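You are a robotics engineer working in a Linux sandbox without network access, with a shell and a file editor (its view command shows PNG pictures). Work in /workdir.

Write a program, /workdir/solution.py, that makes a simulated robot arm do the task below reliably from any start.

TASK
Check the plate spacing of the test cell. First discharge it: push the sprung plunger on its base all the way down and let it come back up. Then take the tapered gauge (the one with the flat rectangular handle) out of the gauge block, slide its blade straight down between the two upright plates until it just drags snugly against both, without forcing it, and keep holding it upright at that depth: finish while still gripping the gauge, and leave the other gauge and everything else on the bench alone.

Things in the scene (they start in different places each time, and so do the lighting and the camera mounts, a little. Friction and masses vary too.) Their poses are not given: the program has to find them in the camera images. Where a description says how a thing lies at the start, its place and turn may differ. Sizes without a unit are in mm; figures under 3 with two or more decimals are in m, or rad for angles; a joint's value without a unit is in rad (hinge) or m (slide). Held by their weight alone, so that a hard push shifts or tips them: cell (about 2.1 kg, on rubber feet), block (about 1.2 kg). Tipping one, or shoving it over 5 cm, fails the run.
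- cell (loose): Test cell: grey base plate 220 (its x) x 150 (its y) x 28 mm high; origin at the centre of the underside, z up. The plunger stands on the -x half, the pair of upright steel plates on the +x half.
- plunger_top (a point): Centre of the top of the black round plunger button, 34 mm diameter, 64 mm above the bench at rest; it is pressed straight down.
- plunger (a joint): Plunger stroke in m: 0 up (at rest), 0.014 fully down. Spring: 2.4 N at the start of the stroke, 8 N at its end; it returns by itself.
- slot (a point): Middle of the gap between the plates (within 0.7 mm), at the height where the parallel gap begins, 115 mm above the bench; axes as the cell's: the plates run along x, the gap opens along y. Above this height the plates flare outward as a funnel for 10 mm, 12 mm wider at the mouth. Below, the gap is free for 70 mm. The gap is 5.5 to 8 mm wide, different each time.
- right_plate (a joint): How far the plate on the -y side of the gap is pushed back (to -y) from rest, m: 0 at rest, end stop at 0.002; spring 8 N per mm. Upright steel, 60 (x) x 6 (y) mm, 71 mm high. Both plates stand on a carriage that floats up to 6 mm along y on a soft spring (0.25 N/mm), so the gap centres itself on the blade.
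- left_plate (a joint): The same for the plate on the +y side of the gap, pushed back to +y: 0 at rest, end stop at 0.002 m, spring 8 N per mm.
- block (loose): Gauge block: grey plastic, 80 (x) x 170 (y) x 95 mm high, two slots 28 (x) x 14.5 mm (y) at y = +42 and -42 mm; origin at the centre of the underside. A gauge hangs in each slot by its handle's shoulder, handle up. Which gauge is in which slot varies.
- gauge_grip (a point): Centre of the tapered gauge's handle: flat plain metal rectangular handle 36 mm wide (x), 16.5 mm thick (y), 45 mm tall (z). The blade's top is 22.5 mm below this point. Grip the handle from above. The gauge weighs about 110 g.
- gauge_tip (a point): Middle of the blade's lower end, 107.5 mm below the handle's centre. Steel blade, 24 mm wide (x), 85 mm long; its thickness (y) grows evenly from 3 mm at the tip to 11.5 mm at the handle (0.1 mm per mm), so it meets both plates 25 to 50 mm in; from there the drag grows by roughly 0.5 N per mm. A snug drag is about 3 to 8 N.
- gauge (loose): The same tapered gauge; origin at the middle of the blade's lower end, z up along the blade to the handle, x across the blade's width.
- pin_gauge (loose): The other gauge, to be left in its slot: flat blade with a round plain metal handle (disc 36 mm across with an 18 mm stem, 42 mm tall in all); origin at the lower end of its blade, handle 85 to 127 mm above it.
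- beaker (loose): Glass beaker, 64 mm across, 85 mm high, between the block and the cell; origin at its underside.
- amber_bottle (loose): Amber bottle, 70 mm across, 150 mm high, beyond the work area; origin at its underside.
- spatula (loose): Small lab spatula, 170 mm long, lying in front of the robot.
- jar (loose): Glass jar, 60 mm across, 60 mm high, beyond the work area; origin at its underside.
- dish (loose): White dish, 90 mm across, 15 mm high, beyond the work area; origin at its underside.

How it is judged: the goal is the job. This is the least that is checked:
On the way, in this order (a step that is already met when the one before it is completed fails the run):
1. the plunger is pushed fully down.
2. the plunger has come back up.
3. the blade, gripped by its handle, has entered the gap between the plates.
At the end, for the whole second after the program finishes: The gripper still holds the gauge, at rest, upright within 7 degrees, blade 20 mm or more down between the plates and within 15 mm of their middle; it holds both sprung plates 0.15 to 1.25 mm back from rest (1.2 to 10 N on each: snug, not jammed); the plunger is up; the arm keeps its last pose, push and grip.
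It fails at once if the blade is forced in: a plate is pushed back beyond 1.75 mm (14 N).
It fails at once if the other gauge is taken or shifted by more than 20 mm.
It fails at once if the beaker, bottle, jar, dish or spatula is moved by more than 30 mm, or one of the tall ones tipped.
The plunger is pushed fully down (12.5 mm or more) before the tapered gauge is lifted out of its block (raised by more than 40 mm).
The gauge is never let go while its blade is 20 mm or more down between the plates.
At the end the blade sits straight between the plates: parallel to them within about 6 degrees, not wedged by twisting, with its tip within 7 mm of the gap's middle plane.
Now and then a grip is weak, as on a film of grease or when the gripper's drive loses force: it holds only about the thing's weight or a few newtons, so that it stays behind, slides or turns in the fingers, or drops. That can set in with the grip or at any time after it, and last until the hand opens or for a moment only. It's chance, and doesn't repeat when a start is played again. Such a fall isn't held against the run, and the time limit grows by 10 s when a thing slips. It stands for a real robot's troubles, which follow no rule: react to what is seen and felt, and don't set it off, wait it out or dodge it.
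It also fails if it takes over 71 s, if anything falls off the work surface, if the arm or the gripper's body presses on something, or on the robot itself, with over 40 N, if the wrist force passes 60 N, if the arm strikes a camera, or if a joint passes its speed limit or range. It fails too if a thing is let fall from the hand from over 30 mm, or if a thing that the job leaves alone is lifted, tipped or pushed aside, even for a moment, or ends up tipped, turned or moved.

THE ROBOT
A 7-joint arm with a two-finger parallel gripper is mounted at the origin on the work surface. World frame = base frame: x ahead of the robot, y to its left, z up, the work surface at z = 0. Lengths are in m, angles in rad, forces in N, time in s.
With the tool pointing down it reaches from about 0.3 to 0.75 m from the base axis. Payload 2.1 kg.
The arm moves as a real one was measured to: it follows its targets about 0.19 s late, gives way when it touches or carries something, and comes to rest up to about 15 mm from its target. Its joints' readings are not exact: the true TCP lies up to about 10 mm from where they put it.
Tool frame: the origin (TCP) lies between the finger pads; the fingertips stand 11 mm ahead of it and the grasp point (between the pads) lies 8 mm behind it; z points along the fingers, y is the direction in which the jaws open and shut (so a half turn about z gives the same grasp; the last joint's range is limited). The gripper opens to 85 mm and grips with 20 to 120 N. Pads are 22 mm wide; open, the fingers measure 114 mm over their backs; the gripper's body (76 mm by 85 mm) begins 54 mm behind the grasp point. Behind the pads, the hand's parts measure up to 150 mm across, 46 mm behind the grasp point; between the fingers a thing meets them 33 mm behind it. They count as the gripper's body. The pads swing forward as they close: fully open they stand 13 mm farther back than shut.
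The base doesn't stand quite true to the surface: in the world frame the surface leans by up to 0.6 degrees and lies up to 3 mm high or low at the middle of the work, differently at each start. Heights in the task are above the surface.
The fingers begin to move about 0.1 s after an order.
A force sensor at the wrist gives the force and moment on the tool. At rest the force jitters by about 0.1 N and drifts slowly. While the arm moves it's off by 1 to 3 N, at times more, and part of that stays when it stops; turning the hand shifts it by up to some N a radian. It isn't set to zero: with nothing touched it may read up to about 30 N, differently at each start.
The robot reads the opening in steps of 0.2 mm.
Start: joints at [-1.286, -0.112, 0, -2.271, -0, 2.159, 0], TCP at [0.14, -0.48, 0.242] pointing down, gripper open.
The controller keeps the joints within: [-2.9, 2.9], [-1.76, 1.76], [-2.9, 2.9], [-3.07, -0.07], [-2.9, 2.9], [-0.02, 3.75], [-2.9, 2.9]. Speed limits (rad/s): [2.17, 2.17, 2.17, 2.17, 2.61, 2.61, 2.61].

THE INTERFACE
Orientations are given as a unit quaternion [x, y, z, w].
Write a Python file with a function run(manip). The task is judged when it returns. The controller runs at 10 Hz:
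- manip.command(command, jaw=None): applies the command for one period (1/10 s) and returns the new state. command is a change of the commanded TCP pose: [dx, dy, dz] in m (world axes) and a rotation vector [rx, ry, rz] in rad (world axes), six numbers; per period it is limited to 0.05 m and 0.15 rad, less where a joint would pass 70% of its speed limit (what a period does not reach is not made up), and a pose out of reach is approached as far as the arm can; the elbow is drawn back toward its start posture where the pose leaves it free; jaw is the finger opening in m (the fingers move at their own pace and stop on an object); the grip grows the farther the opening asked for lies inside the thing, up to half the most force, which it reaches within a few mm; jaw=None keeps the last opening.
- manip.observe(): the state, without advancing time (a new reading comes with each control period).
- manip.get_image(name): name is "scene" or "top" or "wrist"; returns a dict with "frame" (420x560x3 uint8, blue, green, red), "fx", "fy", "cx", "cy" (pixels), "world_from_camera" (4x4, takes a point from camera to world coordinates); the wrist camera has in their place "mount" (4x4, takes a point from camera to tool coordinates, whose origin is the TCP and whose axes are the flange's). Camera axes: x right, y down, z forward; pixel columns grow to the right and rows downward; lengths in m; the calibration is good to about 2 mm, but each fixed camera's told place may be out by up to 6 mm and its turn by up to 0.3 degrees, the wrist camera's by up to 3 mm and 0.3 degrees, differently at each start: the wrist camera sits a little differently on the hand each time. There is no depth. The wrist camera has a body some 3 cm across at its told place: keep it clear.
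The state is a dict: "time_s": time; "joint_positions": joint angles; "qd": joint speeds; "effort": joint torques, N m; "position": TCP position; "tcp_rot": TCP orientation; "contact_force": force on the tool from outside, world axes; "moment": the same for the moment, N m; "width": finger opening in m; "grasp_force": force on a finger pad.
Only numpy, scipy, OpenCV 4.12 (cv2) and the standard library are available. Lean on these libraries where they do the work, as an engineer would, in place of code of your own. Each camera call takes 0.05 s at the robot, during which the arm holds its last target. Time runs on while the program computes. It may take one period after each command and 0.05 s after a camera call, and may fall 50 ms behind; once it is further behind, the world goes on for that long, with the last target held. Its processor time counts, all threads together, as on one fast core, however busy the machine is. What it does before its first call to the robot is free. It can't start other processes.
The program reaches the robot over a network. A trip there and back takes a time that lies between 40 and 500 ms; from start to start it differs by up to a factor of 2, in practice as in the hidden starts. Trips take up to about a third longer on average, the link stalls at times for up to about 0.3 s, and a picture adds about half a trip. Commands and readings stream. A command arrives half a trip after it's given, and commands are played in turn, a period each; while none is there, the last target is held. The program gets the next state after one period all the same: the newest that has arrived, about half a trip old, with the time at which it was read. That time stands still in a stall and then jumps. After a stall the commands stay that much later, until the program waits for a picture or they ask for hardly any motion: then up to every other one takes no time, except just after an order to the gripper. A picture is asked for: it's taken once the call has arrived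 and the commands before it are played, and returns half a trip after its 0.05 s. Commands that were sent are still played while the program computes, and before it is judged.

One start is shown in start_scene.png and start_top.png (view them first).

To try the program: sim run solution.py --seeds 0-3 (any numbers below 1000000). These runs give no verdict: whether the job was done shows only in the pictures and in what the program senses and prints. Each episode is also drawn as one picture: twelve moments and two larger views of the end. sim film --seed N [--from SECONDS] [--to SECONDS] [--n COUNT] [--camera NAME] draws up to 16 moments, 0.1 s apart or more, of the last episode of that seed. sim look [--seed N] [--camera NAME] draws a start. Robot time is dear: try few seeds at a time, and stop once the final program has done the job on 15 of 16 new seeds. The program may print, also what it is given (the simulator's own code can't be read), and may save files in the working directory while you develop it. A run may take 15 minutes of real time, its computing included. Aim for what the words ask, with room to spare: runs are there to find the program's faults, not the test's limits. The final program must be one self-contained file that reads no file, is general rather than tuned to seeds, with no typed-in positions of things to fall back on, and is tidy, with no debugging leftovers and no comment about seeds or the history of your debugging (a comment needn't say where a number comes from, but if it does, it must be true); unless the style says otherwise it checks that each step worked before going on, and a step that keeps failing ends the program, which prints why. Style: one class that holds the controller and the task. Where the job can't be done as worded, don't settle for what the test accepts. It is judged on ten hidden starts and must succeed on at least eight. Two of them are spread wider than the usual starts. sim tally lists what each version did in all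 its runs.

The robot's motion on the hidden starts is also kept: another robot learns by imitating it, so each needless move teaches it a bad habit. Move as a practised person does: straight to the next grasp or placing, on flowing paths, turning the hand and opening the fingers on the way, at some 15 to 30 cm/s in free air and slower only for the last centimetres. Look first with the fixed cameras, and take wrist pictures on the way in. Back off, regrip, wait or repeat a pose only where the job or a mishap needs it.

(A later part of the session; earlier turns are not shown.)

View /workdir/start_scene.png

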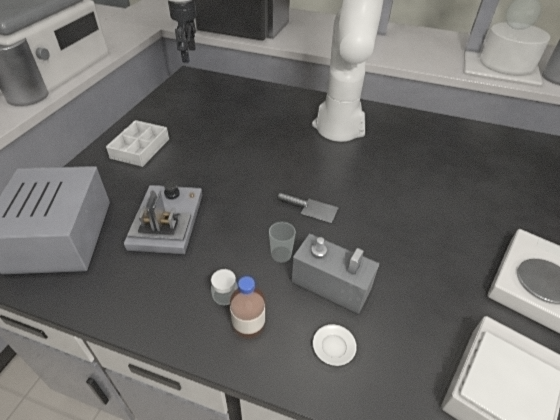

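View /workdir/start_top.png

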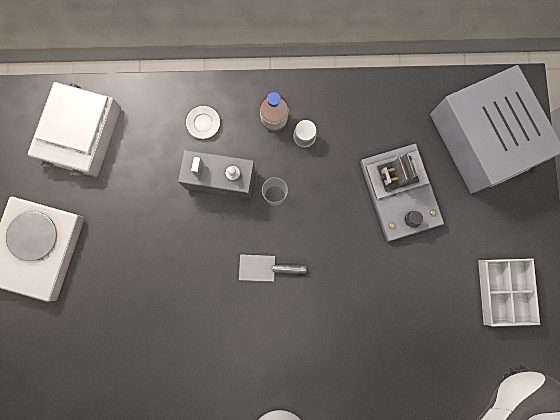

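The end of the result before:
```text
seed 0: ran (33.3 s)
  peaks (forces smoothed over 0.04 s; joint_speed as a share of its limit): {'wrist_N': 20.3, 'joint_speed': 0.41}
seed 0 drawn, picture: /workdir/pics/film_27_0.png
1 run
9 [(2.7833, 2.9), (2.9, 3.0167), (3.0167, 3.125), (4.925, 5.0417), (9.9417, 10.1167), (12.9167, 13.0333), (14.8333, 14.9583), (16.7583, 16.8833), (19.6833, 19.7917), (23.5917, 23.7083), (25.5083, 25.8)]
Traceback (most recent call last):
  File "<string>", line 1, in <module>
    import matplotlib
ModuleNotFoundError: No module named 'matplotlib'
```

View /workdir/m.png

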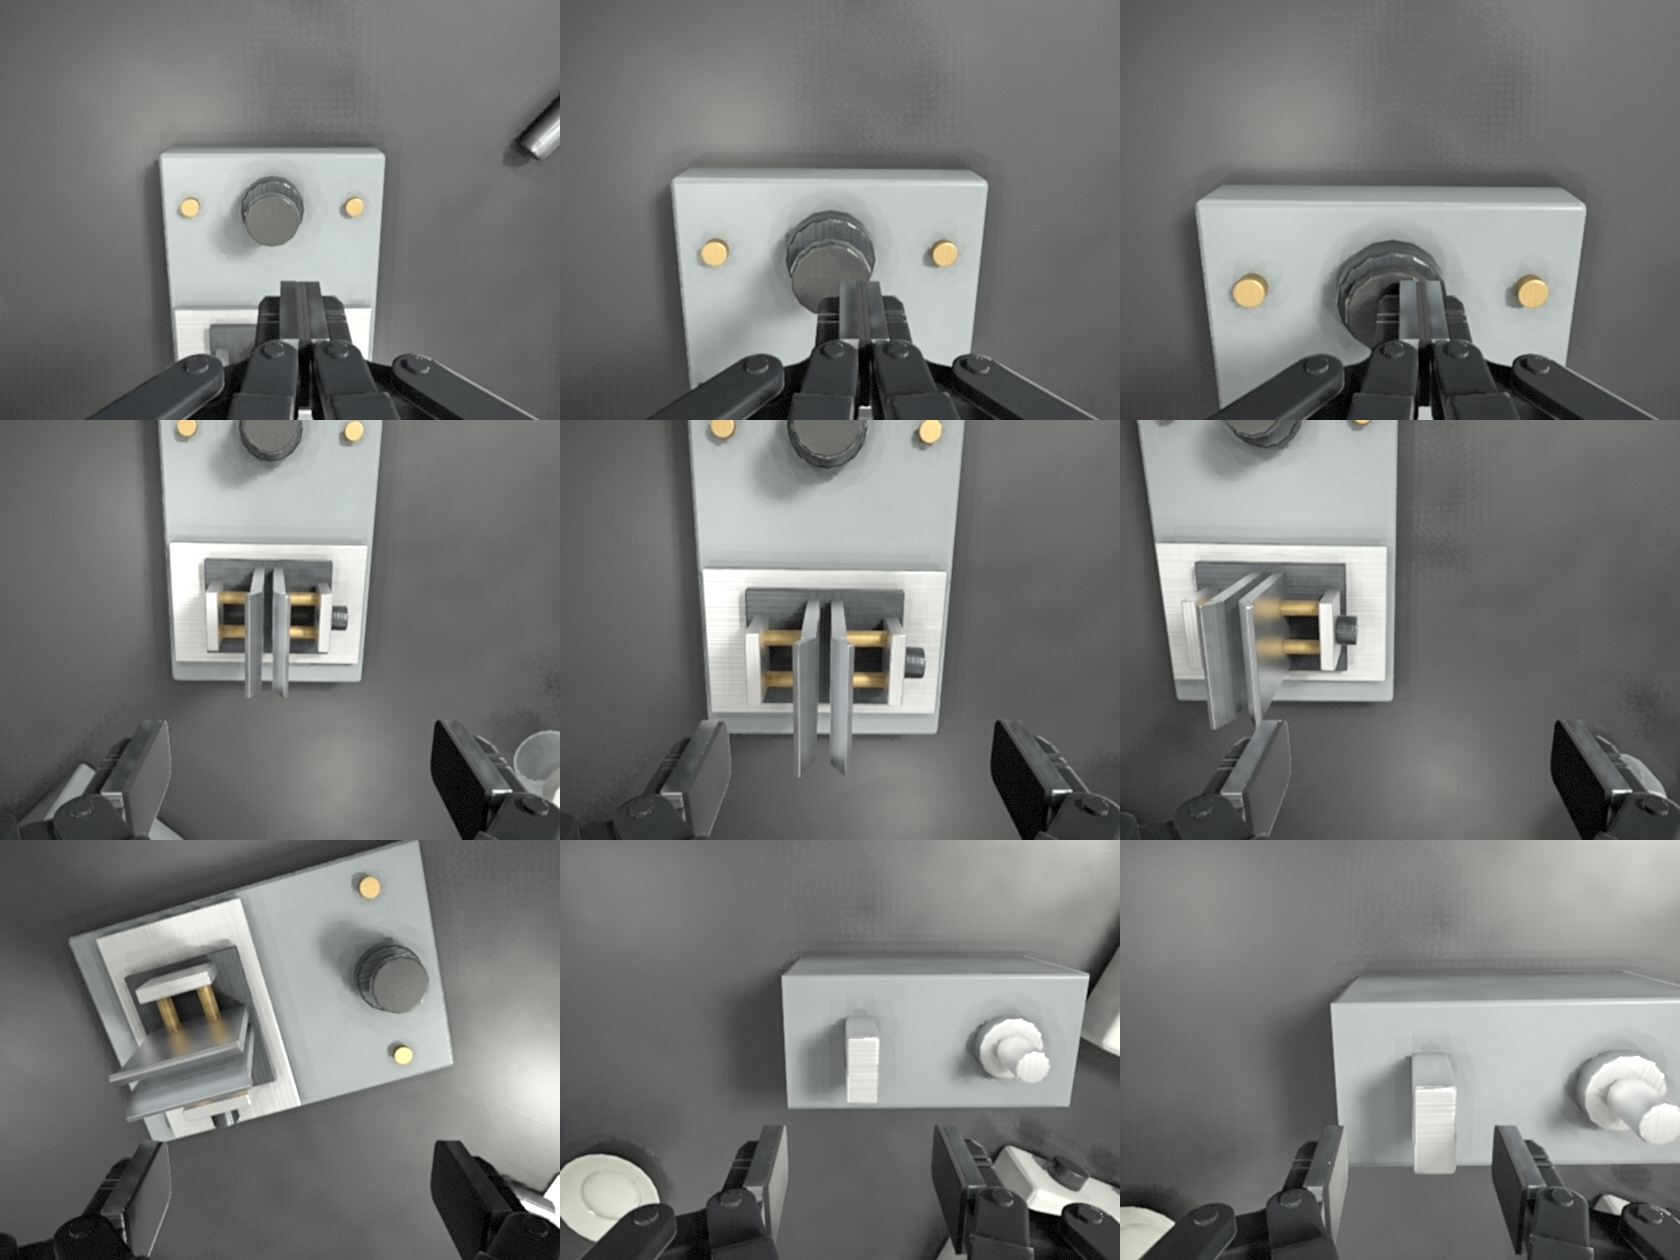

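```bash
cd /workdir; python3 -c "
import cv2,numpy as np,pickle
from scipy.spatial.transform import Rotation as R
np.set_printoptions(precision=1,suppress=True,linewidth=200,floatmode='fixed')
log,pics=pickle.load(open('data/ex1.pkl','rb'))
f0=log[0][3]['contact_force']
for i,(P,Q,j,s) in enumerate(log):
  print(i,'%.2f'%s['time_s'],P*1e3,(s['position']-P)*1e3,np.degrees((R.from_quat(s['tcp_rot'])*R.from_quat(Q).inv()).as_rotvec()),s['contact_force']-f0,'%.1f'%(s['width']*1e3))
"
```

```text
0 0.08 [ 142.2 -477.5  241.4] [-1.9 -1.6  0.3] [ 0.0  0.0 -0.4] [0.0 0.0 0.0] 85.3
1 0.17 [ 147.6 -472.8  240.5] [-7.3 -6.3  1.2] [ 0.0  0.0 -1.5] [0.1 0.3 0.0] 79.7
2 0.28 [ 156.2 -465.5  239.2] [-15.3 -13.1   2.0] [ 0.1  0.0 -3.1] [-0.2 -0.8  0.1] 65.2
3 0.38 [ 167.5 -455.7  237.4] [-23.0 -20.2   2.3] [ 0.2  0.1 -4.8] [-1.6 -0.0  0.8] 50.4
4 0.48 [ 181.1 -443.9  235.2] [-29.0 -26.7   1.7] [ 0.5  0.3 -6.1] [-0.5 -0.5  0.2] 34.7
5 0.58 [ 196.7 -430.5  232.7] [-33.4 -31.8   1.2] [ 0.9  0.6 -7.2] [-2.7 -0.0 -1.0] 18.8
6 0.68 [ 213.9 -415.7  229.9] [-36.8 -35.4   1.3] [ 1.1  0.9 -8.0] [-2.8  0.4  0.2] 3.4
7 0.78 [ 232.3 -399.8  227.0] [-39.4 -38.3   2.1] [ 1.1  1.2 -8.7] [-2.9  0.0  0.3] 0.0
8 0.88 [ 251.5 -383.3  224.0] [-41.3 -40.2   3.1] [ 1.0  1.4 -9.1] [-2.9 -0.6 -0.6] 0.0
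9 0.98 [ 271.0 -366.5  220.8] [-42.3 -41.1   3.8] [ 0.9  1.4 -9.4] [-3.4 -0.7 -1.1] 0.0
10 1.08 [ 290.5 -349.6  217.7] [-42.7 -41.0   4.3] [ 0.8  1.4 -9.6] [-3.1  1.5  0.6] 0.0
11 1.18 [ 309.7 -333.1  214.7] [-44.1 -41.6   4.7] [ 0.7  1.5 -9.9] [-3.1 -0.8  0.1] 0.0
12 1.28 [ 328.0 -317.3  211.7] [-41.6 -38.6   4.4] [ 0.6  1.5 -9.3] [-5.0  0.2  0.4] 0.0
13 1.38 [ 345.2 -302.5  209.0] [-40.0 -36.3   4.4] [ 0.4  1.4 -8.9] [-3.5  1.3  0.1] 0.0
14 1.48 [ 360.9 -289.0  206.5] [-38.2 -33.0   5.0] [ 0.2  1.4 -8.4] [-4.1  0.2  0.5] 0.0
15 1.58 [ 374.5 -277.2  204.3] [-35.9 -28.9   6.2] [-0.0  1.3 -7.6] [-5.2  0.5  0.5] 0.0
16 1.68 [ 385.8 -267.5  202.5] [-32.8 -24.1   6.7] [-0.2  1.2 -6.7] [-5.7 -0.6 -0.2] 0.0
17 1.78 [ 394.4 -260.1  201.2] [-29.0 -18.4   5.7] [-0.4  1.1 -5.6] [-7.3 -0.2 -0.6] 0.0
18 1.88 [ 399.8 -255.4  200.3] [-25.2 -12.9   3.9] [-0.4  1.1 -4.5] [-5.7 -0.9 -0.0] 0.0
19 1.98 [ 401.7 -253.8  200.0] [-18.2  -5.2   1.7] [-0.3  1.0 -2.9] [-6.1 -1.3 -0.2] 0.0
20 2.08 [ 401.7 -253.8  200.0] [-12.2   0.2   0.3] [-0.2  1.0 -1.7] [-6.4 -1.3 -0.2] 0.0
21 2.18 [ 401.7 -253.8  200.0] [-8.7  3.0 -0.5] [-0.1  1.0 -1.1] [-6.8 -1.0 -0.4] 0.0
22 2.28 [ 401.7 -253.8  200.0] [-7.2  3.8 -0.8] [-0.1  1.0 -0.8] [-6.6 -1.3 -0.1] 0.0
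23 2.38 [ 401.7 -253.8  200.0] [-7.0  3.6 -0.7] [-0.0  0.9 -0.8] [-6.8 -1.7 -0.4] 0.0
24 2.48 [ 401.7 -253.8  200.0] [-7.2  3.1 -0.6] [ 0.0  0.9 -0.8] [-6.9 -1.7 -0.2] 0.0
25 2.58 [ 401.7 -253.8  200.0] [-7.2  2.9 -0.5] [ 0.1  0.8 -0.8] [-6.6 -1.6 -0.2] 0.0
26 2.68 [ 401.7 -253.8  200.0] [-7.1  3.0 -0.4] [ 0.1  0.8 -0.8] [-6.7 -1.7 -0.3] 0.0
27 2.78 [ 401.7 -253.8  200.0] [-6.9  3.3 -0.3] [ 0.2  0.7 -0.8] [-6.3 -1.6 -0.7] 0.0
28 3.23 [ 401.7 -253.8  197.5] [-6.6  3.8  2.2] [ 0.3  0.7 -0.7] [-6.5 -1.7 -0.2] 0.0
29 3.33 [ 401.7 -253.8  190.6] [-6.6  3.8  8.9] [ 0.3  0.7 -0.7] [-6.5 -1.7 -0.1] 0.0
30 3.42 [ 401.7 -253.8  180.6] [-6.0  3.5 17.9] [ 0.3  0.6 -0.7] [-6.9 -1.6  0.4] 0.0
31 3.52 [ 401.7 -253.8  168.3] [-4.5  3.0 26.7] [ 0.4  0.5 -0.7] [-6.1 -1.6  0.1] 0.0
32 3.62 [ 401.7 -253.8  155.0] [-3.2  2.7 33.3] [ 0.5  0.3 -0.7] [-6.9 -1.8 -0.2] 0.0
33 3.73 [ 401.7 -253.8  141.7] [-2.5  2.5 34.4] [ 0.6  0.3 -0.6] [-7.5 -1.8  0.5] 0.0
34 3.83 [ 401.7 -253.8  129.4] [-2.6  2.5 33.0] [ 0.7  0.3 -0.5] [-5.7 -1.9  0.3] 0.0
35 3.92 [ 401.7 -253.8  119.4] [-2.9  2.4 29.0] [ 0.8  0.3 -0.3] [-7.0 -1.3 -0.6] 0.0
36 4.02 [ 401.7 -253.8  112.5] [-3.1  2.4 23.7] [ 0.9  0.4 -0.2] [-7.1 -0.8  0.1] 0.0
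37 4.12 [ 401.7 -253.8  110.0] [-3.2  2.4 13.9] [ 1.0  0.4 -0.0] [-6.6 -2.6 -0.7] 0.0
38 4.22 [ 401.7 -253.8  110.0] [-3.2  2.4  5.6] [1.1 0.5 0.1] [-6.5 -2.3 -0.3] 0.0
39 4.33 [ 401.7 -253.8  110.0] [-3.0  2.3  0.9] [1.1 0.5 0.1] [-6.9 -1.7 -0.7] 0.0
40 4.42 [ 401.7 -253.8  110.0] [-2.9  2.3 -0.5] [1.1 0.5 0.1] [-6.9 -1.6 -0.4] 0.0
41 4.53 [ 401.7 -253.8  110.0] [-2.6  2.2 -0.4] [1.1 0.5 0.2] [-6.7 -1.4 -0.0] 0.0
42 4.62 [ 401.7 -253.8  110.0] [-2.5  2.3 -0.4] [1.1 0.5 0.2] [-6.9 -1.8 -0.1] 0.0
43 4.72 [ 401.7 -253.8  110.0] [-2.5  2.3 -0.4] [1.1 0.5 0.2] [-6.6 -1.6 -0.2] 0.0
44 4.83 [ 401.7 -253.8  110.0] [-2.5  2.2 -0.4] [1.1 0.5 0.2] [-6.9 -1.6 -0.2] 0.0
45 4.92 [ 401.7 -253.8  110.0] [-2.5  2.2 -0.4] [1.1 0.5 0.2] [-6.8 -1.7 -0.1] 0.0
46 5.14 [ 401.7 -253.8  108.5] [-2.6  2.2  1.1] [1.0 0.5 0.2] [-6.9 -1.7 -0.2] 0.0
47 5.24 [ 401.7 -253.8  107.0] [-2.5  2.2  2.6] [1.0 0.5 0.2] [-6.8 -1.8  0.0] 0.0
48 5.34 [ 401.7 -253.8  105.5] [-2.4  2.0  4.1] [1.0 0.5 0.2] [-6.7 -1.7  0.1] 0.0
49 5.44 [ 401.7 -253.8  104.0] [-2.2  1.8  5.5] [1.0 0.4 0.2] [-7.0 -1.6  0.3] 0.0
50 5.54 [ 401.7 -253.8  102.5] [-2.1  1.7  6.2] [1.0 0.4 0.2] [-6.7 -1.8  0.1] 0.0
51 5.64 [ 401.7 -253.8  101.0] [-2.1  1.8  6.3] [1.0 0.4 0.2] [-7.0 -1.6 -0.1] 0.0
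52 5.74 [ 401.7 -253.8   99.5] [-2.1  1.9  6.1] [1.0 0.4 0.2] [-6.3 -1.8  0.4] 0.0
53 5.83 [ 401.7 -253.8   98.0] [-2.1  1.9  6.1] [1.0 0.4 0.2] [-6.5 -1.8 -0.2] 0.0
54 5.93 [ 401.7 -253.8   96.5] [-2.1  1.9  6.0] [1.0 0.4 0.2] [-6.3 -1.4  0.2] 0.0
55 6.04 [ 401.7 -253.8   95.0] [-2.0  1.9  5.8] [1.0 0.4 0.2] [-6.4 -1.7  0.2] 0.0
56 6.14 [ 401.7 -253.8   93.5] [-2.0  1.9  5.8] [1.0 0.4 0.2] [-6.9 -1.5  0.1] 0.0
57 6.24 [ 401.7 -253.8   92.0] [-2.0  1.9  5.9] [1.0 0.4 0.2] [-7.0 -1.5 -0.0] 0.0
58 6.34 [ 401.7 -253.8   90.5] [-2.0  1.8  5.9] [1.0 0.4 0.2] [-6.7 -1.7  0.0] 0.0
59 6.44 [ 401.7 -253.8   89.0] [-2.0  1.9  5.9] [1.0 0.4 0.2] [-6.9 -1.5 -0.2] 0.0
60 6.54 [ 401.7 -253.8   87.5] [-1.9  1.9  5.9] [1.0 0.4 0.2] [-6.9 -1.9  0.0] 0.0
61 6.64 [ 401.7 -253.8   86.0] [-1.9  1.9  5.9] [1.0 0.4 0.2] [-6.5 -1.8  0.2] 0.0
62 6.74 [ 401.7 -253.8   84.5] [-1.9  1.9  5.9] [1.0 0.4 0.1] [-6.7 -1.5  0.1] 0.0
63 6.84 [ 401.7 -253.8   83.0] [-1.9  1.8  5.9] [1.0 0.4 0.1] [-6.6 -1.6  0.1] 0.0
64 6.94 [ 401.7 -253.8   81.5] [-1.9  1.8  5.9] [1.0 0.4 0.1] [-6.7 -1.4  0.2] 0.0
65 7.04 [ 401.7 -253.8   80.0] [-1.9  1.8  5.9] [1.0 0.4 0.1] [-6.7 -1.6  0.2] 0.0
66 7.14 [ 401.7 -253.8   78.5] [-1.8  1.8  5.9] [1.0 0.4 0.1] [-6.7 -1.4  0.6] 0.0
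67 7.24 [ 401.7 -253.8   77.0] [-1.8  1.8  5.9] [1.0 0.4 0.1] [-6.5 -1.3 -0.2] 0.0
68 7.34 [ 401.7 -253.8   75.5] [-1.8  1.8  5.9] [1.0 0.4 0.1] [-6.7 -1.6  1.7] -0.0
69 7.44 [ 401.7 -253.8   74.0] [-1.8  1.8  6.8] [1.0 0.4 0.1] [-7.5 -1.1  2.0] -0.0
70 7.54 [ 401.7 -253.8   72.5] [-1.8  1.8  8.1] [1.0 0.4 0.1] [-7.1 -0.7  2.4] -0.0
71 7.64 [ 401.7 -253.8   71.0] [-1.8  1.8  9.0] [1.0 0.3 0.1] [-7.3 -1.1  2.6] -0.0
72 7.74 [ 401.7 -253.8   69.5] [-1.8  1.9  9.6] [0.9 0.3 0.2] [-7.4 -0.8  3.0] -0.0
73 7.84 [ 401.7 -253.8   68.0] [-1.8  1.9 10.0] [0.9 0.3 0.2] [-7.3 -0.8  3.4] -0.0
74 7.94 [ 401.7 -253.8   66.5] [-1.7  1.9 10.4] [0.9 0.3 0.2] [-7.6 -0.5  4.0] -0.0
75 8.04 [ 401.7 -253.8   65.0] [-1.7  1.9 10.8] [0.9 0.3 0.2] [-7.9 -0.6  4.1] -0.0
76 8.14 [ 401.7 -253.8   63.5] [-1.7  1.9 11.4] [0.9 0.3 0.2] [-8.0 -0.7  4.7] -0.0
77 8.24 [ 401.7 -253.8   62.0] [-1.7  2.0 11.9] [0.9 0.3 0.2] [-8.0 -0.5  5.3] -0.0
78 8.34 [ 401.7 -253.8   60.5] [-1.7  2.0 12.5] [0.9 0.3 0.2] [-8.3 -0.6  5.9] -0.0
79 8.43 [ 401.7 -253.8   59.0] [-1.7  2.0 13.0] [0.9 0.2 0.2] [-8.5 -0.7  5.8] -0.0
80 8.54 [ 401.7 -253.8   57.5] [-1.7  2.0 13.5] [0.9 0.2 0.2] [-8.1 -0.3  6.1] -0.0
81 8.64 [ 401.7 -253.8   56.0] [-1.6  2.0 14.0] [0.8 0.2 0.2] [-8.5 -0.7  6.3] -0.0
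82 8.74 [ 401.7 -253.8   54.5] [-1.6  2.0 14.5] [0.8 0.2 0.2] [-8.3 -0.3  7.1] -0.0
83 8.84 [ 401.7 -253.8   53.0] [-1.6  2.0 15.0] [0.8 0.2 0.2] [-8.7 -0.0  7.2] -0.0
84 8.94 [ 401.7 -253.8   51.5] [-1.6  2.1 15.7] [0.8 0.2 0.2] [-10.0   0.9  12.9] -0.0
85 9.04 [ 401.7 -253.8   50.0] [-1.6  2.1 17.1] [0.8 0.2 0.2] [-10.4   1.1  12.7] -0.0
86 9.14 [ 401.7 -253.8   48.5] [-1.6  2.1 18.6] [0.8 0.2 0.2] [-10.4   1.2  12.8] -0.0
87 9.24 [ 401.7 -253.8   47.0] [-1.6  2.1 20.1] [0.8 0.2 0.2] [-10.7   1.2  13.6] -0.0
88 9.34 [ 401.7 -253.8   45.5] [-1.6  2.1 21.5] [0.8 0.2 0.2] [-11.0   1.6  15.1] -0.0
89 9.44 [ 401.7 -253.8   44.0] [-1.6  2.1 23.0] [0.8 0.2 0.2] [-11.7   1.9  16.9] -0.0
90 9.53 [ 401.7 -253.8   44.0] [-1.6  2.1 22.9] [0.8 0.2 0.2] [-11.8   2.0  17.8] -0.0
91 9.64 [ 401.7 -253.8   44.0] [-1.6  2.1 22.9] [0.7 0.2 0.2] [-12.0   2.2  18.6] -0.0
92 9.74 [ 401.7 -253.8   44.0] [-1.6  2.1 22.9] [0.7 0.2 0.2] [-12.6   2.3  18.6] -0.0
93 9.84 [ 401.7 -253.8   44.0] [-1.6  2.1 22.9] [0.7 0.2 0.2] [-12.2   2.1  18.8] -0.0
94 9.94 [ 401.7 -253.8   44.0] [-1.6  2.1 22.9] [0.7 0.2 0.2] [-12.1   2.4  18.6] -0.0
95 10.22 [ 401.7 -253.8   48.4] [-1.6  2.1 18.6] [0.7 0.2 0.2] [-12.3   2.2  18.9] -0.0
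96 10.32 [ 401.7 -253.8   60.2] [-0.6  2.4  7.0] [0.6 0.0 0.3] [-7.5  5.6 16.6] 6.9
97 10.42 [ 401.7 -253.8   77.7] [  2.4   6.7 -10.2] [ 0.6 -0.0  0.6] [-6.1  4.0  8.2] 22.0
98 10.52 [ 401.7 -253.8   98.9] [  4.4   8.7 -30.4] [ 0.5 -0.1  0.7] [-6.1  2.8  5.8] 37.0
99 10.62 [ 401.7 -253.8  122.0] [  5.9   7.0 -47.6] [ 0.3 -0.4  0.7] [-5.8 -0.2  2.1] 52.0
100 10.72 [ 401.7 -253.8  145.1] [  5.5   4.1 -58.8] [ 0.3 -0.4  0.4] [-6.6 -2.2  0.2] 66.5
101 10.81 [ 401.7 -253.8  166.3] [  5.1   1.3 -63.8] [ 0.3 -0.2  0.1] [-7.5 -3.3 -0.9] 79.1
102 10.92 [ 401.7 -253.8  183.8] [  5.8  -0.7 -56.7] [ 0.2 -0.3  0.0] [-5.4 -2.8 -0.6] 84.9
103 11.02 [ 401.7 -253.8  195.6] [  6.2  -1.1 -44.5] [ 0.1 -0.4  0.0] [-5.9 -2.4  0.7] 84.9
104 11.12 [ 401.7 -253.8  200.0] [  5.8  -0.9 -27.4] [-0.1 -0.6  0.0] [-7.3 -2.8  0.3] 84.9
105 11.22 [ 404.7 -255.0  201.1] [  1.9   0.8 -12.9] [-0.2 -0.7  0.0] [-7.5 -0.8 -0.3] 84.9
106 11.32 [ 412.9 -258.1  204.2] [-7.1  4.4 -7.6] [-0.3 -0.9  0.0] [-7.4 -2.0  0.7] 84.9
107 11.41 [ 424.9 -262.7  208.6] [-18.5   8.7  -9.4] [-0.3 -0.9  0.1] [-6.8 -2.1 -0.9] 84.9
108 11.52 [ 439.5 -268.3  214.1] [-29.9  12.3 -11.7] [-0.3 -1.0  0.1] [-7.5 -1.4 -1.3] 84.9
109 11.62 [ 455.4 -274.4  220.0] [-38.5  14.3 -12.7] [-0.4 -1.1  0.1] [-8.0 -2.0 -0.3] 84.9
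110 11.72 [ 471.3 -280.5  225.9] [-43.0  15.0 -12.4] [-0.5 -1.3  0.2] [-7.5 -2.5  0.1] 84.9
111 11.82 [ 485.9 -286.1  231.4] [-43.2  14.8 -11.3] [-0.5 -1.4  0.3] [-7.8 -2.5  0.1] 84.9
112 11.92 [ 497.9 -290.7  235.8] [-39.6  13.7  -9.9] [-0.4 -1.4  0.4] [-5.6 -2.1  0.7] 84.9
113 12.02 [ 506.1 -293.9  238.9] [-32.4  11.4  -7.9] [-0.3 -1.4  0.4] [-6.5 -2.5 -0.9] 84.9
114 12.12 [ 509.1 -295.0  240.0] [-22.0   7.8  -5.4] [-0.2 -1.3  0.4] [-6.0 -2.2  0.2] 84.9
115 12.22 [ 509.1 -295.0  240.0] [-11.7   3.9  -3.3] [-0.1 -1.3  0.4] [-6.1 -2.3  0.4] 84.9
116 12.32 [ 509.1 -295.0  240.0] [-5.5  1.3 -2.9] [-0.0 -1.2  0.4] [-6.0 -1.6 -0.3] 84.9
117 12.42 [ 509.1 -295.0  240.0] [-2.9  0.0 -3.3] [ 0.0 -1.1  0.4] [-7.0 -1.4 -0.4] 84.9
118 12.52 [ 509.1 -295.0  240.0] [-2.2 -0.4 -3.6] [ 0.1 -1.0  0.4] [-6.5 -1.5 -0.5] 84.9
119 12.62 [ 509.1 -295.0  240.0] [-2.1 -0.4 -3.4] [ 0.1 -1.0  0.4] [-6.6 -1.6 -0.0] 84.9
120 12.72 [ 509.1 -295.0  240.0] [-2.0 -0.4 -3.2] [ 0.1 -1.0  0.4] [-6.8 -1.6 -0.4] 84.9
121 12.82 [ 509.1 -295.0  240.0] [-1.9 -0.4 -3.1] [ 0.1 -1.0  0.4] [-6.7 -1.7 -0.4] 84.9
122 12.92 [ 509.1 -295.0  240.0] [-1.9 -0.3 -3.1] [ 0.1 -1.0  0.4] [-6.8 -1.7 -0.3] 84.9
123 13.12 [ 509.1 -295.0  238.0] [-1.8 -0.1 -1.2] [ 0.1 -1.0  0.4] [-6.6 -1.7 -0.1] 84.9
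124 13.23 [ 509.1 -295.0  232.7] [-1.8 -0.1  4.1] [ 0.1 -1.0  0.4] [-6.6 -1.6 -0.2] 84.9
125 13.33 [ 509.1 -295.0  224.9] [-1.9 -0.0 11.3] [ 0.1 -0.9  0.4] [-6.7 -1.6  0.1] 84.9
126 13.43 [ 509.1 -295.0  215.4] [-2.2  0.3 18.3] [ 0.3 -0.7  0.4] [-7.2 -1.3  0.9] 84.9
127 13.53 [ 509.1 -295.0  205.0] [-3.0  0.8 23.3] [ 0.5 -0.3  0.4] [-6.9 -0.7 -0.2] 84.9
128 13.63 [ 509.1 -295.0  194.6] [-3.6  1.2 25.7] [0.8 0.1 0.4] [-7.2 -1.5 -0.1] 84.9
129 13.73 [ 509.1 -295.0  185.1] [-3.5  1.2 25.1] [0.9 0.3 0.4] [-7.1 -1.4  0.4] 84.9
130 13.83 [ 509.1 -295.0  177.3] [-3.4  1.2 21.8] [1.0 0.4 0.4] [-7.6 -2.4  0.0] 84.9
131 13.93 [ 509.1 -295.0  172.0] [-3.3  1.3 16.4] [1.0 0.5 0.4] [-7.4 -2.0 -0.0] 84.9
132 14.03 [ 509.1 -295.0  170.0] [-3.3  1.4  9.5] [1.1 0.5 0.4] [-7.2 -1.4 -0.0] 84.9
133 14.13 [ 509.1 -295.0  170.0] [-3.2  1.5  3.2] [1.1 0.6 0.4] [-6.8 -1.5 -0.5] 84.9
134 14.22 [ 509.1 -295.0  170.0] [-3.1  1.6  0.1] [1.1 0.6 0.4] [-6.6 -1.4 -0.5] 84.9
135 14.33 [ 509.1 -295.0  170.0] [-3.0  1.5 -0.6] [1.1 0.6 0.4] [-6.8 -1.6  0.3] 84.9
136 14.43 [ 509.1 -295.0  170.0] [-2.7  1.5 -0.5] [1.1 0.5 0.4] [-6.7 -1.9 -0.2] 84.9
137 14.53 [ 509.1 -295.0  170.0] [-2.7  1.5 -0.5] [1.1 0.5 0.4] [-6.5 -1.6  0.3] 84.9
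138 14.63 [ 509.1 -295.0  170.0] [-2.6  1.6 -0.5] [1.1 0.5 0.4] [-6.8 -1.9  0.1] 84.9
139 14.73 [ 509.1 -295.0  170.0] [-2.6  1.6 -0.5] [1.1 0.5 0.4] [-6.7 -1.7  0.2] 84.9
140 14.83 [ 509.1 -295.0  170.0] [-2.6  1.6 -0.5] [1.1 0.5 0.4] [-7.0 -1.7 -0.0] 84.9
141 15.06 [ 509.8 -293.2  170.8] [-3.2 -0.1 -1.3] [1.1 0.5 0.4] [-6.8 -1.4  0.0] 84.9
142 15.16 [ 511.7 -288.2  173.1] [-5.0 -4.9 -3.6] [1.1 0.5 0.4] [-7.0 -1.7 -0.1] 84.9
143 15.26 [ 514.5 -280.9  176.5] [ -7.2 -11.2  -7.0] [1.1 0.5 0.4] [-7.1 -2.1 -0.1] 84.9
144 15.36 [ 517.9 -272.0  180.6] [ -8.9 -17.0 -11.0] [1.1 0.5 0.4] [-6.7 -2.6 -0.4] 84.9
145 15.46 [ 521.6 -262.3  185.0] [ -9.3 -21.2 -14.9] [1.0 0.5 0.3] [-6.5 -1.4  0.3] 84.9
146 15.56 [ 525.3 -252.7  189.4] [ -8.3 -23.4 -17.0] [0.9 0.3 0.3] [-6.9 -2.9 -0.2] 84.9
147 15.66 [ 528.7 -243.8  193.5] [ -5.7 -23.2 -17.1] [ 0.8 -0.0  0.4] [-5.4 -2.5 -0.8] 84.9
148 15.76 [ 531.5 -236.5  196.9] [ -2.4 -20.9 -15.8] [ 0.6 -0.5  0.4] [-5.4 -1.7 -0.2] 84.9
149 15.86 [ 533.4 -231.5  199.2] [  0.5 -16.5 -13.5] [ 0.6 -0.7  0.4] [-6.1 -1.2 -0.6] 84.9
150 15.96 [ 534.1 -229.7  200.0] [  3.0 -10.3 -10.4] [ 0.5 -0.8  0.4] [-6.4 -1.0 -0.4] 84.9
151 16.06 [ 534.1 -229.7  200.0] [ 4.9 -4.7 -7.5] [ 0.5 -0.8  0.4] [-6.0 -1.6  0.2] 84.9
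152 16.16 [ 534.1 -229.7  200.0] [ 5.7 -2.0 -5.9] [ 0.5 -0.9  0.4] [-6.6 -1.3  0.0] 84.9
153 16.25 [ 534.1 -229.7  200.0] [ 5.8 -1.6 -5.5] [ 0.5 -0.9  0.4] [-6.7 -1.9 -0.1] 84.9
154 16.36 [ 534.1 -229.7  200.0] [ 5.7 -1.6 -5.5] [ 0.5 -0.8  0.4] [-6.7 -1.9 -0.2] 84.9
155 16.40 [ 534.1 -229.7  200.0] [ 5.7 -1.6 -5.6] [ 0.5 -0.8  0.4] [-6.8 -1.7 -0.2] 84.9
156 16.56 [ 534.1 -229.7  200.0] [ 5.7 -1.5 -5.6] [ 0.5 -0.8  0.4] [-6.8 -1.7 -0.2] 84.9
157 16.65 [ 534.1 -229.7  200.0] [ 5.7 -1.6 -5.5] [ 0.5 -0.8  0.4] [-6.7 -1.6 -0.1] 84.9
158 16.76 [ 534.1 -229.7  200.0] [ 5.7 -1.5 -5.5] [ 0.5 -0.8  0.4] [-6.8 -1.5 -0.1] 84.9
159 16.98 [ 533.7 -230.0  200.0] [ 6.2 -1.2 -5.5] [ 0.5 -0.8 -0.2] [-6.4 -1.5 -0.0] 84.9
160 17.07 [ 532.3 -231.0  200.0] [ 7.5 -0.2 -5.6] [ 0.5 -0.8 -1.7] [-6.8 -1.4 -0.3] 84.9
161 17.18 [ 530.1 -232.7  200.0] [ 9.7  1.3 -5.6] [ 0.5 -0.8 -4.1] [-6.9 -1.7 -0.1] 84.9
162 17.27 [ 527.2 -234.8  200.0] [12.4  3.2 -5.6] [ 0.5 -0.7 -6.5] [-6.6 -1.8 -0.2] 84.9
163 17.38 [ 523.7 -237.4  200.0] [15.2  5.1 -5.8] [ 0.4 -0.7 -8.2] [-6.7 -2.2 -0.6] 84.9
164 17.48 [ 519.7 -240.3  200.0] [17.3  6.7 -6.2] [ 0.4 -0.6 -9.8] [-6.5 -1.8 -1.1] 84.9
165 17.58 [ 515.2 -243.5  200.0] [18.8  7.9 -6.4] [  0.4  -0.5 -11.1] [-7.2 -2.1 -0.7] 84.9
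166 17.68 [ 510.5 -247.0  200.0] [19.6  8.5 -6.4] [  0.5  -0.4 -12.2] [-8.9 -2.2 -0.1] 84.9
167 17.78 [ 505.6 -250.6  200.0] [19.9  8.6 -6.2] [  0.5  -0.3 -13.0] [-8.5 -3.7 -0.3] 84.9
168 17.88 [ 500.6 -254.3  200.0] [19.9  8.4 -5.9] [  0.5  -0.2 -13.5] [-8.0 -3.5 -0.3] 84.9
169 17.98 [ 495.6 -258.0  200.0] [19.5  8.3 -5.7] [  0.5  -0.1 -13.8] [-10.2  -3.9  -0.2] 84.9
170 18.08 [ 490.7 -261.6  200.0] [19.0  8.1 -5.5] [  0.5   0.0 -13.8] [-8.7 -5.0 -0.5] 84.9
171 18.18 [ 486.0 -265.0  200.0] [18.3  7.9 -5.4] [  0.5   0.1 -13.5] [-9.9 -7.5 -1.0] 84.9
172 18.27 [ 481.5 -268.3  200.0] [17.8  7.9 -5.3] [  0.6   0.2 -13.5] [-9.2 -7.3 -0.1] 84.9
173 18.38 [ 477.5 -271.2  200.0] [16.2  7.1 -5.2] [  0.6   0.3 -12.2] [-8.3 -7.6  1.0] 84.9
174 18.48 [ 474.0 -273.8  200.0] [14.8  6.5 -5.1] [  0.6   0.4 -11.1] [-9.4 -9.2 -1.1] 84.9
175 18.58 [ 471.1 -275.9  200.0] [13.2  5.7 -5.0] [ 0.6  0.5 -9.8] [-9.6 -8.7  0.1] 84.9
176 18.68 [ 468.9 -277.5  200.0] [11.4  4.8 -4.9] [ 0.7  0.5 -8.2] [-9.4 -9.5 -0.5] 84.9
177 18.78 [ 467.5 -278.5  200.0] [ 9.4  3.8 -4.9] [ 0.7  0.6 -6.3] [ -8.9 -10.0   0.5] 84.9
178 18.88 [ 467.1 -278.9  200.0] [ 7.2  2.6 -4.8] [ 0.7  0.6 -4.2] [ -8.4 -10.1  -0.1] 84.9
179 18.98 [ 467.1 -278.9  200.0] [ 5.4  1.6 -4.7] [ 0.7  0.6 -2.4] [ -8.5 -11.1  -0.6] 84.9
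180 19.08 [ 467.1 -278.9  200.0] [ 4.5  1.3 -4.7] [ 0.7  0.6 -1.4] [ -8.9 -10.9  -0.6] 84.9
181 19.18 [ 467.1 -278.9  200.0] [ 4.2  1.4 -4.6] [ 0.7  0.6 -1.0] [ -8.7 -10.9   0.0] 84.9
182 19.28 [ 467.1 -278.9  200.0] [ 4.2  1.5 -4.7] [ 0.7  0.6 -0.8] [ -8.7 -10.8  -0.4] 84.9
183 19.38 [ 467.1 -278.9  200.0] [ 4.1  1.5 -4.7] [ 0.7  0.6 -0.8] [ -8.6 -10.7  -0.3] 84.9
184 19.48 [ 467.1 -278.9  200.0] [ 4.1  1.5 -4.7] [ 0.7  0.6 -0.7] [ -8.5 -10.7  -0.7] 84.9
185 19.58 [ 467.1 -278.9  200.0] [ 4.1  1.5 -4.7] [ 0.7  0.6 -0.7] [ -8.3 -10.8  -0.4] 84.9
186 19.68 [ 467.1 -278.9  200.0] [ 4.1  1.5 -4.7] [ 0.7  0.6 -0.7] [ -8.5 -10.7  -0.4] 84.9
187 19.89 [ 467.4 -277.0  200.1] [ 3.7 -0.6 -4.8] [ 0.7  0.6 -0.6] [ -8.5 -10.8  -0.2] 84.9
188 19.99 [ 468.4 -271.3  200.4] [ 2.6 -6.2 -5.1] [ 0.7  0.6 -0.1] [ -8.1 -10.8  -0.3] 78.4
189 20.09 [ 470.0 -262.3  200.8] [  0.7 -15.0  -5.6] [0.8 0.7 0.6] [ -8.2 -11.1  -0.4] 64.7
190 20.19 [ 472.1 -250.1  201.5] [ -1.9 -25.4  -6.3] [0.8 0.7 1.6] [ -8.5 -11.6   0.0] 50.8
191 20.29 [ 474.7 -235.0  202.2] [ -3.9 -34.7  -7.0] [0.8 0.8 2.5] [ -8.8 -11.7  -0.0] 50.0
192 20.39 [ 477.8 -217.3  203.1] [ -4.6 -41.5  -7.4] [0.9 0.8 3.2] [ -8.7 -11.1   0.0] 50.0
193 20.48 [ 481.3 -197.2  204.1] [ -5.0 -47.8  -7.7] [0.9 0.9 3.9] [ -9.7 -11.5   0.0] 50.0
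194 20.59 [ 485.2 -175.1  205.3] [ -4.7 -50.3  -7.6] [0.9 0.9 4.3] [ -7.6 -11.2  -1.0] 50.0
195 20.69 [ 489.4 -151.0  206.5] [ -4.9 -53.9  -7.5] [0.8 1.0 4.8] [ -7.5 -10.5  -1.2] 50.0
196 20.79 [ 493.9 -125.4  207.8] [ -5.4 -57.3  -7.4] [0.7 1.0 5.2] [ -9.4 -11.4  -0.2] 50.0
197 20.89 [498.6 -98.5 209.1] [ -5.9 -60.3  -7.3] [0.6 1.0 5.6] [ -8.2 -11.4  -0.6] 50.0
198 20.99 [503.5 -70.5 210.6] [ -6.5 -62.9  -7.2] [0.5 1.0 5.9] [ -9.4 -11.1  -0.0] 50.0
199 21.09 [508.5 -41.8 212.0] [ -7.0 -64.9  -7.1] [0.3 0.9 6.1] [-7.8 -9.7 -0.4] 50.0
200 21.19 [513.7 -12.5 213.5] [ -7.3 -66.3  -7.0] [0.1 0.8 6.3] [-8.3 -9.6  0.9] 50.0
201 21.29 [518.8  17.1 215.0] [ -8.6 -66.9  -7.5] [0.0 0.7 6.5] [-8.9 -7.6 -0.1] 50.0
202 21.39 [524.0  46.6 216.5] [-11.2 -67.0  -8.5] [-0.1  0.7  6.5] [-10.0  -7.6  -0.9] 50.0
203 21.49 [529.1  75.9 218.0] [-13.8 -66.8  -7.8] [-0.1  0.4  6.5] [-10.4  -8.3  -1.0] 50.0
204 21.59 [534.2 104.7 219.4] [-15.5 -66.0  -5.6] [-0.1 -0.1  6.3] [-10.0  -7.0  -0.4] 50.0
205 21.69 [539.0 132.6 220.9] [-16.2 -64.2  -3.6] [ 0.1 -0.7  6.2] [-10.4  -7.0   0.5] 50.0
206 21.79 [543.8 159.5 222.2] [-16.5 -61.7  -2.6] [ 0.4 -1.0  5.9] [-9.5 -5.7  0.5] 50.0
207 21.89 [548.2 185.2 223.5] [-16.9 -59.5  -2.3] [ 0.5 -1.1  5.7] [-9.2 -7.7 -0.1] 50.0
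208 21.99 [552.4 209.2 224.7] [-16.9 -56.9  -2.4] [ 0.6 -1.1  5.4] [-9.4 -6.8  0.8] 50.0
209 22.09 [556.3 231.4 225.9] [-16.5 -53.8  -2.5] [ 0.7 -1.0  5.1] [-9.0 -6.9  0.5] 50.0
210 22.19 [559.8 251.4 226.9] [-15.9 -50.0  -2.5] [ 0.7 -1.0  4.8] [-9.0 -5.1 -1.1] 50.0
211 22.29 [562.9 269.2 227.8] [-15.3 -45.2  -2.5] [ 0.8 -0.9  4.4] [-9.3 -5.2 -0.2] 50.0
212 22.39 [565.6 284.2 228.5] [-14.6 -39.3  -2.4] [ 0.9 -0.8  4.0] [-9.6 -4.1 -0.7] 50.0
213 22.49 [567.7 296.4 229.2] [-13.9 -32.6  -2.2] [ 0.9 -0.7  3.5] [-10.0  -4.9  -0.2] 50.0
214 22.59 [569.3 305.5 229.6] [-12.7 -25.7  -2.1] [ 1.0 -0.6  2.9] [-9.9 -4.5  0.9] 50.0
215 22.69 [570.3 311.1 229.9] [-10.9 -18.6  -2.1] [ 1.0 -0.5  2.3] [-9.1 -4.8  0.9] 50.0
216 22.79 [570.6 313.0 230.0] [ -8.9 -11.0  -2.2] [ 1.1 -0.4  1.6] [-8.7 -4.5 -0.4] 50.0
217 22.89 [570.6 313.0 230.0] [-6.8 -4.6 -2.4] [ 1.1 -0.3  1.1] [-8.3 -3.5 -0.0] 50.0
218 22.99 [570.6 313.0 230.0] [-5.1 -1.7 -2.7] [ 1.0 -0.3  0.8] [-9.3 -4.1 -0.3] 50.0
219 23.09 [570.6 313.0 230.0] [-3.6 -1.5 -3.0] [ 0.8 -0.4  0.7] [-8.9 -4.7 -0.1] 50.0
220 23.19 [570.6 313.0 230.0] [-2.5 -2.4 -2.9] [ 0.7 -0.4  0.6] [-9.1 -4.8 -0.3] 50.0
221 23.29 [570.6 313.0 230.0] [-1.7 -3.3 -2.8] [ 0.5 -0.5  0.5] [-8.8 -4.6  0.0] 50.0
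222 23.39 [570.6 313.0 230.0] [-1.2 -3.8 -2.8] [ 0.4 -0.6  0.5] [-8.9 -4.5 -0.3] 50.0
223 23.48 [570.6 313.0 230.0] [-0.9 -4.1 -2.9] [ 0.2 -0.7  0.4] [-8.7 -4.6 -0.2] 50.0
224 23.59 [570.6 313.0 230.0] [-0.6 -4.3 -3.1] [ 0.1 -0.8  0.4] [-8.4 -4.6  0.0] 50.0
225 23.81 [570.6 313.0 228.3] [-0.1 -4.7 -1.7] [-0.2 -0.9  0.4] [-8.8 -4.7 -0.2] 50.0
226 23.91 [570.6 313.0 223.8] [-0.1 -4.8  2.8] [-0.3 -0.9  0.4] [-8.6 -4.9 -0.2] 50.0
227 24.01 [570.6 313.0 217.0] [-0.0 -5.0  9.2] [-0.3 -0.9  0.4] [-9.2 -4.8  0.1] 50.0
228 24.06 [570.6 313.0 208.9] [-0.0 -5.2 16.9] [-0.3 -0.9  0.4] [-9.0 -4.6 -0.3] 50.0
229 24.06 [570.6 313.0 200.0] [-0.0 -5.2 25.8] [-0.3 -0.9  0.4] [-9.0 -4.6 -0.3] 50.0
230 24.31 [570.6 313.0 191.1] [-1.6 -6.2 24.4] [-0.8 -0.1  0.3] [-8.5 -5.1 -0.1] 50.0
231 24.41 [570.6 313.0 183.0] [-2.5 -6.5 27.3] [-1.0  0.3  0.3] [-9.1 -4.7 -0.3] 50.0
232 24.51 [570.6 313.0 176.2] [-2.3 -6.3 30.2] [-1.1  0.4  0.3] [-9.1 -5.3  0.6] 50.0
233 24.61 [570.6 313.0 171.7] [-1.8 -6.1 29.5] [-1.0  0.4  0.2] [-8.1 -4.6  1.0] 50.0
234 24.71 [570.6 313.0 170.0] [-1.7 -6.0 23.5] [-1.0  0.4  0.2] [-9.5 -5.0  0.0] 50.0
235 24.81 [570.6 313.0 170.0] [-1.8 -6.0 14.9] [-1.0  0.5  0.2] [-9.7 -4.3 -0.1] 50.0
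236 24.91 [570.6 313.0 170.0] [-1.9 -5.9  7.1] [-1.1  0.5  0.2] [-9.2 -4.2 -0.6] 50.0
237 25.01 [570.6 313.0 170.0] [-1.9 -5.9  1.8] [-1.1  0.6  0.1] [-9.2 -5.2 -0.5] 50.0
238 25.11 [570.6 313.0 170.0] [-1.9 -5.8 -0.7] [-1.1  0.6  0.1] [-8.8 -4.6 -0.9] 50.0
239 25.21 [570.6 313.0 170.0] [-1.8 -5.7 -0.9] [-1.1  0.6  0.0] [-8.6 -4.6  0.3] 50.0
240 25.31 [570.6 313.0 170.0] [-1.7 -5.5 -1.0] [-1.1  0.6 -0.1] [-8.7 -4.7  0.1] 50.0
241 25.41 [570.6 313.0 170.0] [-1.7 -5.4 -1.1] [-1.1  0.6 -0.1] [-8.8 -4.3 -0.1] 50.0
242 25.51 [570.6 313.0 170.0] [-1.7 -5.4 -1.2] [-1.1  0.6 -0.2] [-8.6 -4.8  0.1] 50.0
243 25.90 [570.6 313.5 170.0] [-1.7 -5.7 -1.5] [-1.1  0.5 -0.4] [-8.8 -4.5  0.1] 50.0
244 26.00 [570.6 314.0 170.0] [-1.8 -6.1 -1.5] [-1.1  0.5 -0.4] [-8.7 -4.6  0.0] 50.0
245 26.10 [570.6 314.5 170.0] [-1.9 -6.5 -1.6] [-1.1  0.5 -0.4] [-8.8 -4.8  0.4] 50.0
246 26.20 [570.6 315.0 170.0] [-2.0 -6.7 -1.7] [-1.1  0.5 -0.4] [-9.0 -4.9 -0.2] 50.0
247 26.30 [570.6 315.5 170.0] [-2.3 -6.7 -1.7] [-1.1  0.5 -0.4] [-8.7 -4.6 -0.3] 50.0
248 26.40 [570.6 316.0 170.0] [-2.5 -6.7 -1.7] [-1.1  0.5 -0.4] [-8.7 -4.9  0.1] 50.0
249 26.50 [570.6 316.5 170.0] [-2.7 -6.8 -1.8] [-1.1  0.5 -0.5] [-8.9 -4.7  0.1] 50.0
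250 26.60 [570.6 317.0 170.0] [-2.9 -6.9 -1.8] [-1.1  0.5 -0.5] [-9.0 -4.8  0.1] 50.0
251 26.70 [570.6 317.5 170.0] [-3.1 -7.1 -1.9] [-1.1  0.5 -0.5] [-8.8 -4.5 -0.2] 50.0
252 26.80 [570.6 318.0 170.0] [-3.3 -7.2 -1.9] [-1.1  0.5 -0.5] [-8.9 -5.0 -0.1] 50.0
253 26.90 [570.6 318.5 170.0] [-3.5 -7.3 -2.0] [-1.1  0.5 -0.5] [-9.0 -4.9 -0.1] 50.0
254 26.92 [570.6 319.0 170.0] [-3.6 -7.7 -1.9] [-1.1  0.5 -0.5] [-8.8 -4.7 -0.2] 50.0
255 26.92 [570.6 319.5 170.0] [-3.6 -8.2 -1.9] [-1.1  0.5 -0.5] [-8.8 -4.7 -0.2] 50.0
256 27.20 [570.6 320.0 170.0] [-4.1 -7.7 -2.0] [-1.1  0.5 -0.5] [-9.0 -4.9 -0.0] 50.0
257 27.30 [570.6 320.5 170.0] [-4.2 -8.0 -2.0] [-1.1  0.5 -0.5] [-8.5 -4.7 -0.3] 50.0
258 27.40 [570.6 321.0 170.0] [-4.3 -8.3 -2.1] [-1.1  0.5 -0.5] [-8.6 -4.8 -0.1] 50.0
259 27.50 [570.6 321.5 170.0] [-4.4 -8.5 -2.1] [-1.1  0.5 -0.5] [-8.5 -4.5 -0.0] 50.0
260 27.60 [570.6 322.0 170.0] [-4.6 -8.7 -2.1] [-1.1  0.5 -0.5] [-8.7 -4.7 -0.0] 50.0
261 27.70 [570.6 322.5 170.0] [-4.8 -8.8 -2.1] [-1.1  0.5 -0.5] [-8.7 -4.8 -0.2] 50.0
262 27.80 [570.6 323.0 170.0] [-5.1 -8.9 -2.1] [-1.1  0.5 -0.4] [-8.6 -4.5 -0.1] 50.0
263 27.90 [570.6 323.5 170.0] [-5.2 -8.9 -2.0] [-1.1  0.5 -0.4] [-8.7 -4.9 -0.1] 50.0
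264 27.99 [570.6 324.0 170.0] [-5.3 -9.0 -1.9] [-1.1  0.5 -0.4] [-8.8 -4.6 -0.2] 50.0
265 28.10 [570.6 324.5 170.0] [-5.3 -9.1 -1.7] [-1.1  0.5 -0.4] [-8.6 -4.7  0.0] 50.0
266 28.19 [570.6 325.0 170.0] [-5.4 -9.1 -1.5] [-1.1  0.5 -0.4] [-9.0 -4.8  0.1] 50.0
267 28.30 [570.6 325.5 170.0] [-5.4 -9.2 -1.4] [-1.1  0.5 -0.4] [-8.9 -4.4 -0.0] 50.0
268 28.40 [570.6 326.0 170.0] [-5.5 -9.2 -1.2] [-1.1  0.4 -0.4] [-8.8 -4.7  0.0] 50.0
269 28.42 [570.6 326.5 170.0] [-5.5 -9.7 -1.2] [-1.1  0.4 -0.4] [-9.1 -4.6  0.2] 50.0
270 28.42 [570.6 327.0 170.0] [ -5.5 -10.2  -1.2] [-1.1  0.4 -0.4] [-9.1 -4.6  0.2] 50.0
271 28.70 [570.6 327.5 170.0] [-5.7 -9.4 -0.7] [-1.0  0.4 -0.3] [-8.6 -4.7  0.0] 50.0
272 28.80 [570.6 328.0 170.0] [-5.8 -9.5 -0.6] [-1.0  0.4 -0.3] [-8.5 -4.7 -0.1] 50.0
273 28.89 [570.6 327.5 170.0] [-5.9 -8.6 -0.5] [-1.0  0.4 -0.3] [-8.6 -4.7 -0.0] 50.0
274 28.99 [570.6 327.0 170.0] [-5.9 -7.8 -0.3] [-1.0  0.3 -0.3] [-8.5 -4.7  0.0] 50.0
275 29.10 [570.6 326.5 170.0] [-5.9 -6.8 -0.2] [-1.0  0.3 -0.3] [-8.7 -4.6  0.1] 50.0
276 29.19 [570.6 326.0 170.0] [-6.0 -6.1 -0.2] [-1.0  0.3 -0.3] [-8.9 -4.8 -0.0] 50.0
277 29.30 [570.6 325.5 170.0] [-5.9 -5.8 -0.2] [-1.0  0.3 -0.3] [-8.8 -4.7 -0.2] 50.0
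278 29.40 [570.6 325.0 170.0] [-5.7 -5.7 -0.2] [-1.0  0.3 -0.4] [-8.9 -4.8  0.0] 50.0
279 29.50 [570.6 324.5 170.0] [-5.4 -5.7 -0.2] [-1.0  0.3 -0.4] [-8.8 -4.2  0.0] 50.0
280 29.60 [570.6 324.0 170.0] [-5.2 -5.6 -0.2] [-1.0  0.3 -0.5] [-8.9 -4.5 -0.3] 50.0
281 29.70 [570.6 323.5 170.0] [-5.0 -5.5 -0.2] [-1.0  0.3 -0.5] [-8.6 -4.6 -0.5] 50.0
282 29.80 [570.6 323.0 170.0] [-4.8 -5.3 -0.2] [-1.0  0.3 -0.5] [-8.9 -4.5 -0.0] 50.0
283 29.90 [570.6 322.5 170.0] [-4.6 -5.2 -0.2] [-1.0  0.3 -0.5] [-8.7 -4.3 -0.4] 50.0
284 29.99 [570.6 322.0 170.0] [-4.4 -5.0 -0.2] [-1.0  0.3 -0.5] [-8.7 -4.2 -0.3] 50.0
285 30.10 [570.6 321.5 170.0] [-4.2 -4.9 -0.2] [-1.0  0.3 -0.5] [-8.8 -4.7  0.1] 50.0
286 30.15 [570.6 321.0 170.0] [-4.1 -4.6 -0.2] [-1.0  0.3 -0.5] [-9.0 -4.7  0.1] 50.0
287 30.15 [570.6 320.5 170.0] [-4.1 -4.1 -0.2] [-1.0  0.3 -0.5] [-9.0 -4.7  0.1] 50.0
288 30.40 [570.6 320.0 170.0] [-3.5 -4.5 -0.3] [-1.0  0.3 -0.5] [-8.6 -4.5 -0.1] 50.0
289 30.50 [570.6 319.5 170.0] [-3.3 -4.4 -0.3] [-1.0  0.3 -0.5] [-8.6 -4.5 -0.2] 50.0
290 30.60 [570.6 319.0 170.0] [-3.1 -4.3 -0.2] [-1.0  0.3 -0.5] [-8.6 -4.8  0.1] 50.0
291 30.70 [570.6 318.5 170.0] [-2.9 -4.2 -0.3] [-1.0  0.3 -0.5] [-8.8 -4.4 -0.1] 50.0
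292 30.80 [570.6 318.0 170.0] [-2.7 -4.0 -0.3] [-1.0  0.3 -0.5] [-8.8 -4.5 -0.3] 50.0
293 30.90 [570.6 317.5 170.0] [-2.6 -3.8 -0.3] [-1.0  0.3 -0.5] [-8.7 -4.6  0.1] 50.0
294 30.99 [570.6 317.0 170.0] [-2.4 -3.7 -0.3] [-1.0  0.3 -0.5] [-8.7 -4.5  0.2] 50.0
295 31.10 [570.6 316.5 170.0] [-2.2 -3.6 -0.3] [-1.0  0.3 -0.5] [-8.8 -4.6  0.3] 50.0
296 31.20 [570.6 316.0 170.0] [-2.0 -3.4 -0.3] [-1.0  0.3 -0.5] [-8.7 -4.5  0.1] 50.0
297 31.30 [570.6 315.5 170.0] [-1.7 -3.3 -0.3] [-1.0  0.3 -0.5] [-8.8 -4.3  0.1] 50.0
298 31.40 [570.6 315.0 170.0] [-1.6 -3.1 -0.3] [-1.0  0.3 -0.5] [-8.8 -4.6  0.0] 50.0
299 31.50 [570.6 314.5 170.0] [-1.4 -3.0 -0.3] [-1.0  0.3 -0.5] [-8.7 -4.4 -0.0] 50.0
300 31.60 [570.6 314.0 170.0] [-1.2 -2.9 -0.3] [-1.0  0.3 -0.5] [-8.7 -4.7 -0.1] 50.0
301 31.70 [570.6 313.5 170.0] [-1.0 -2.7 -0.3] [-1.0  0.3 -0.5] [-8.7 -4.5 -0.1] 50.0
302 31.80 [570.6 313.0 170.0] [-0.8 -2.6 -0.3] [-1.1  0.3 -0.5] [-8.7 -4.7  0.1] 50.0
```

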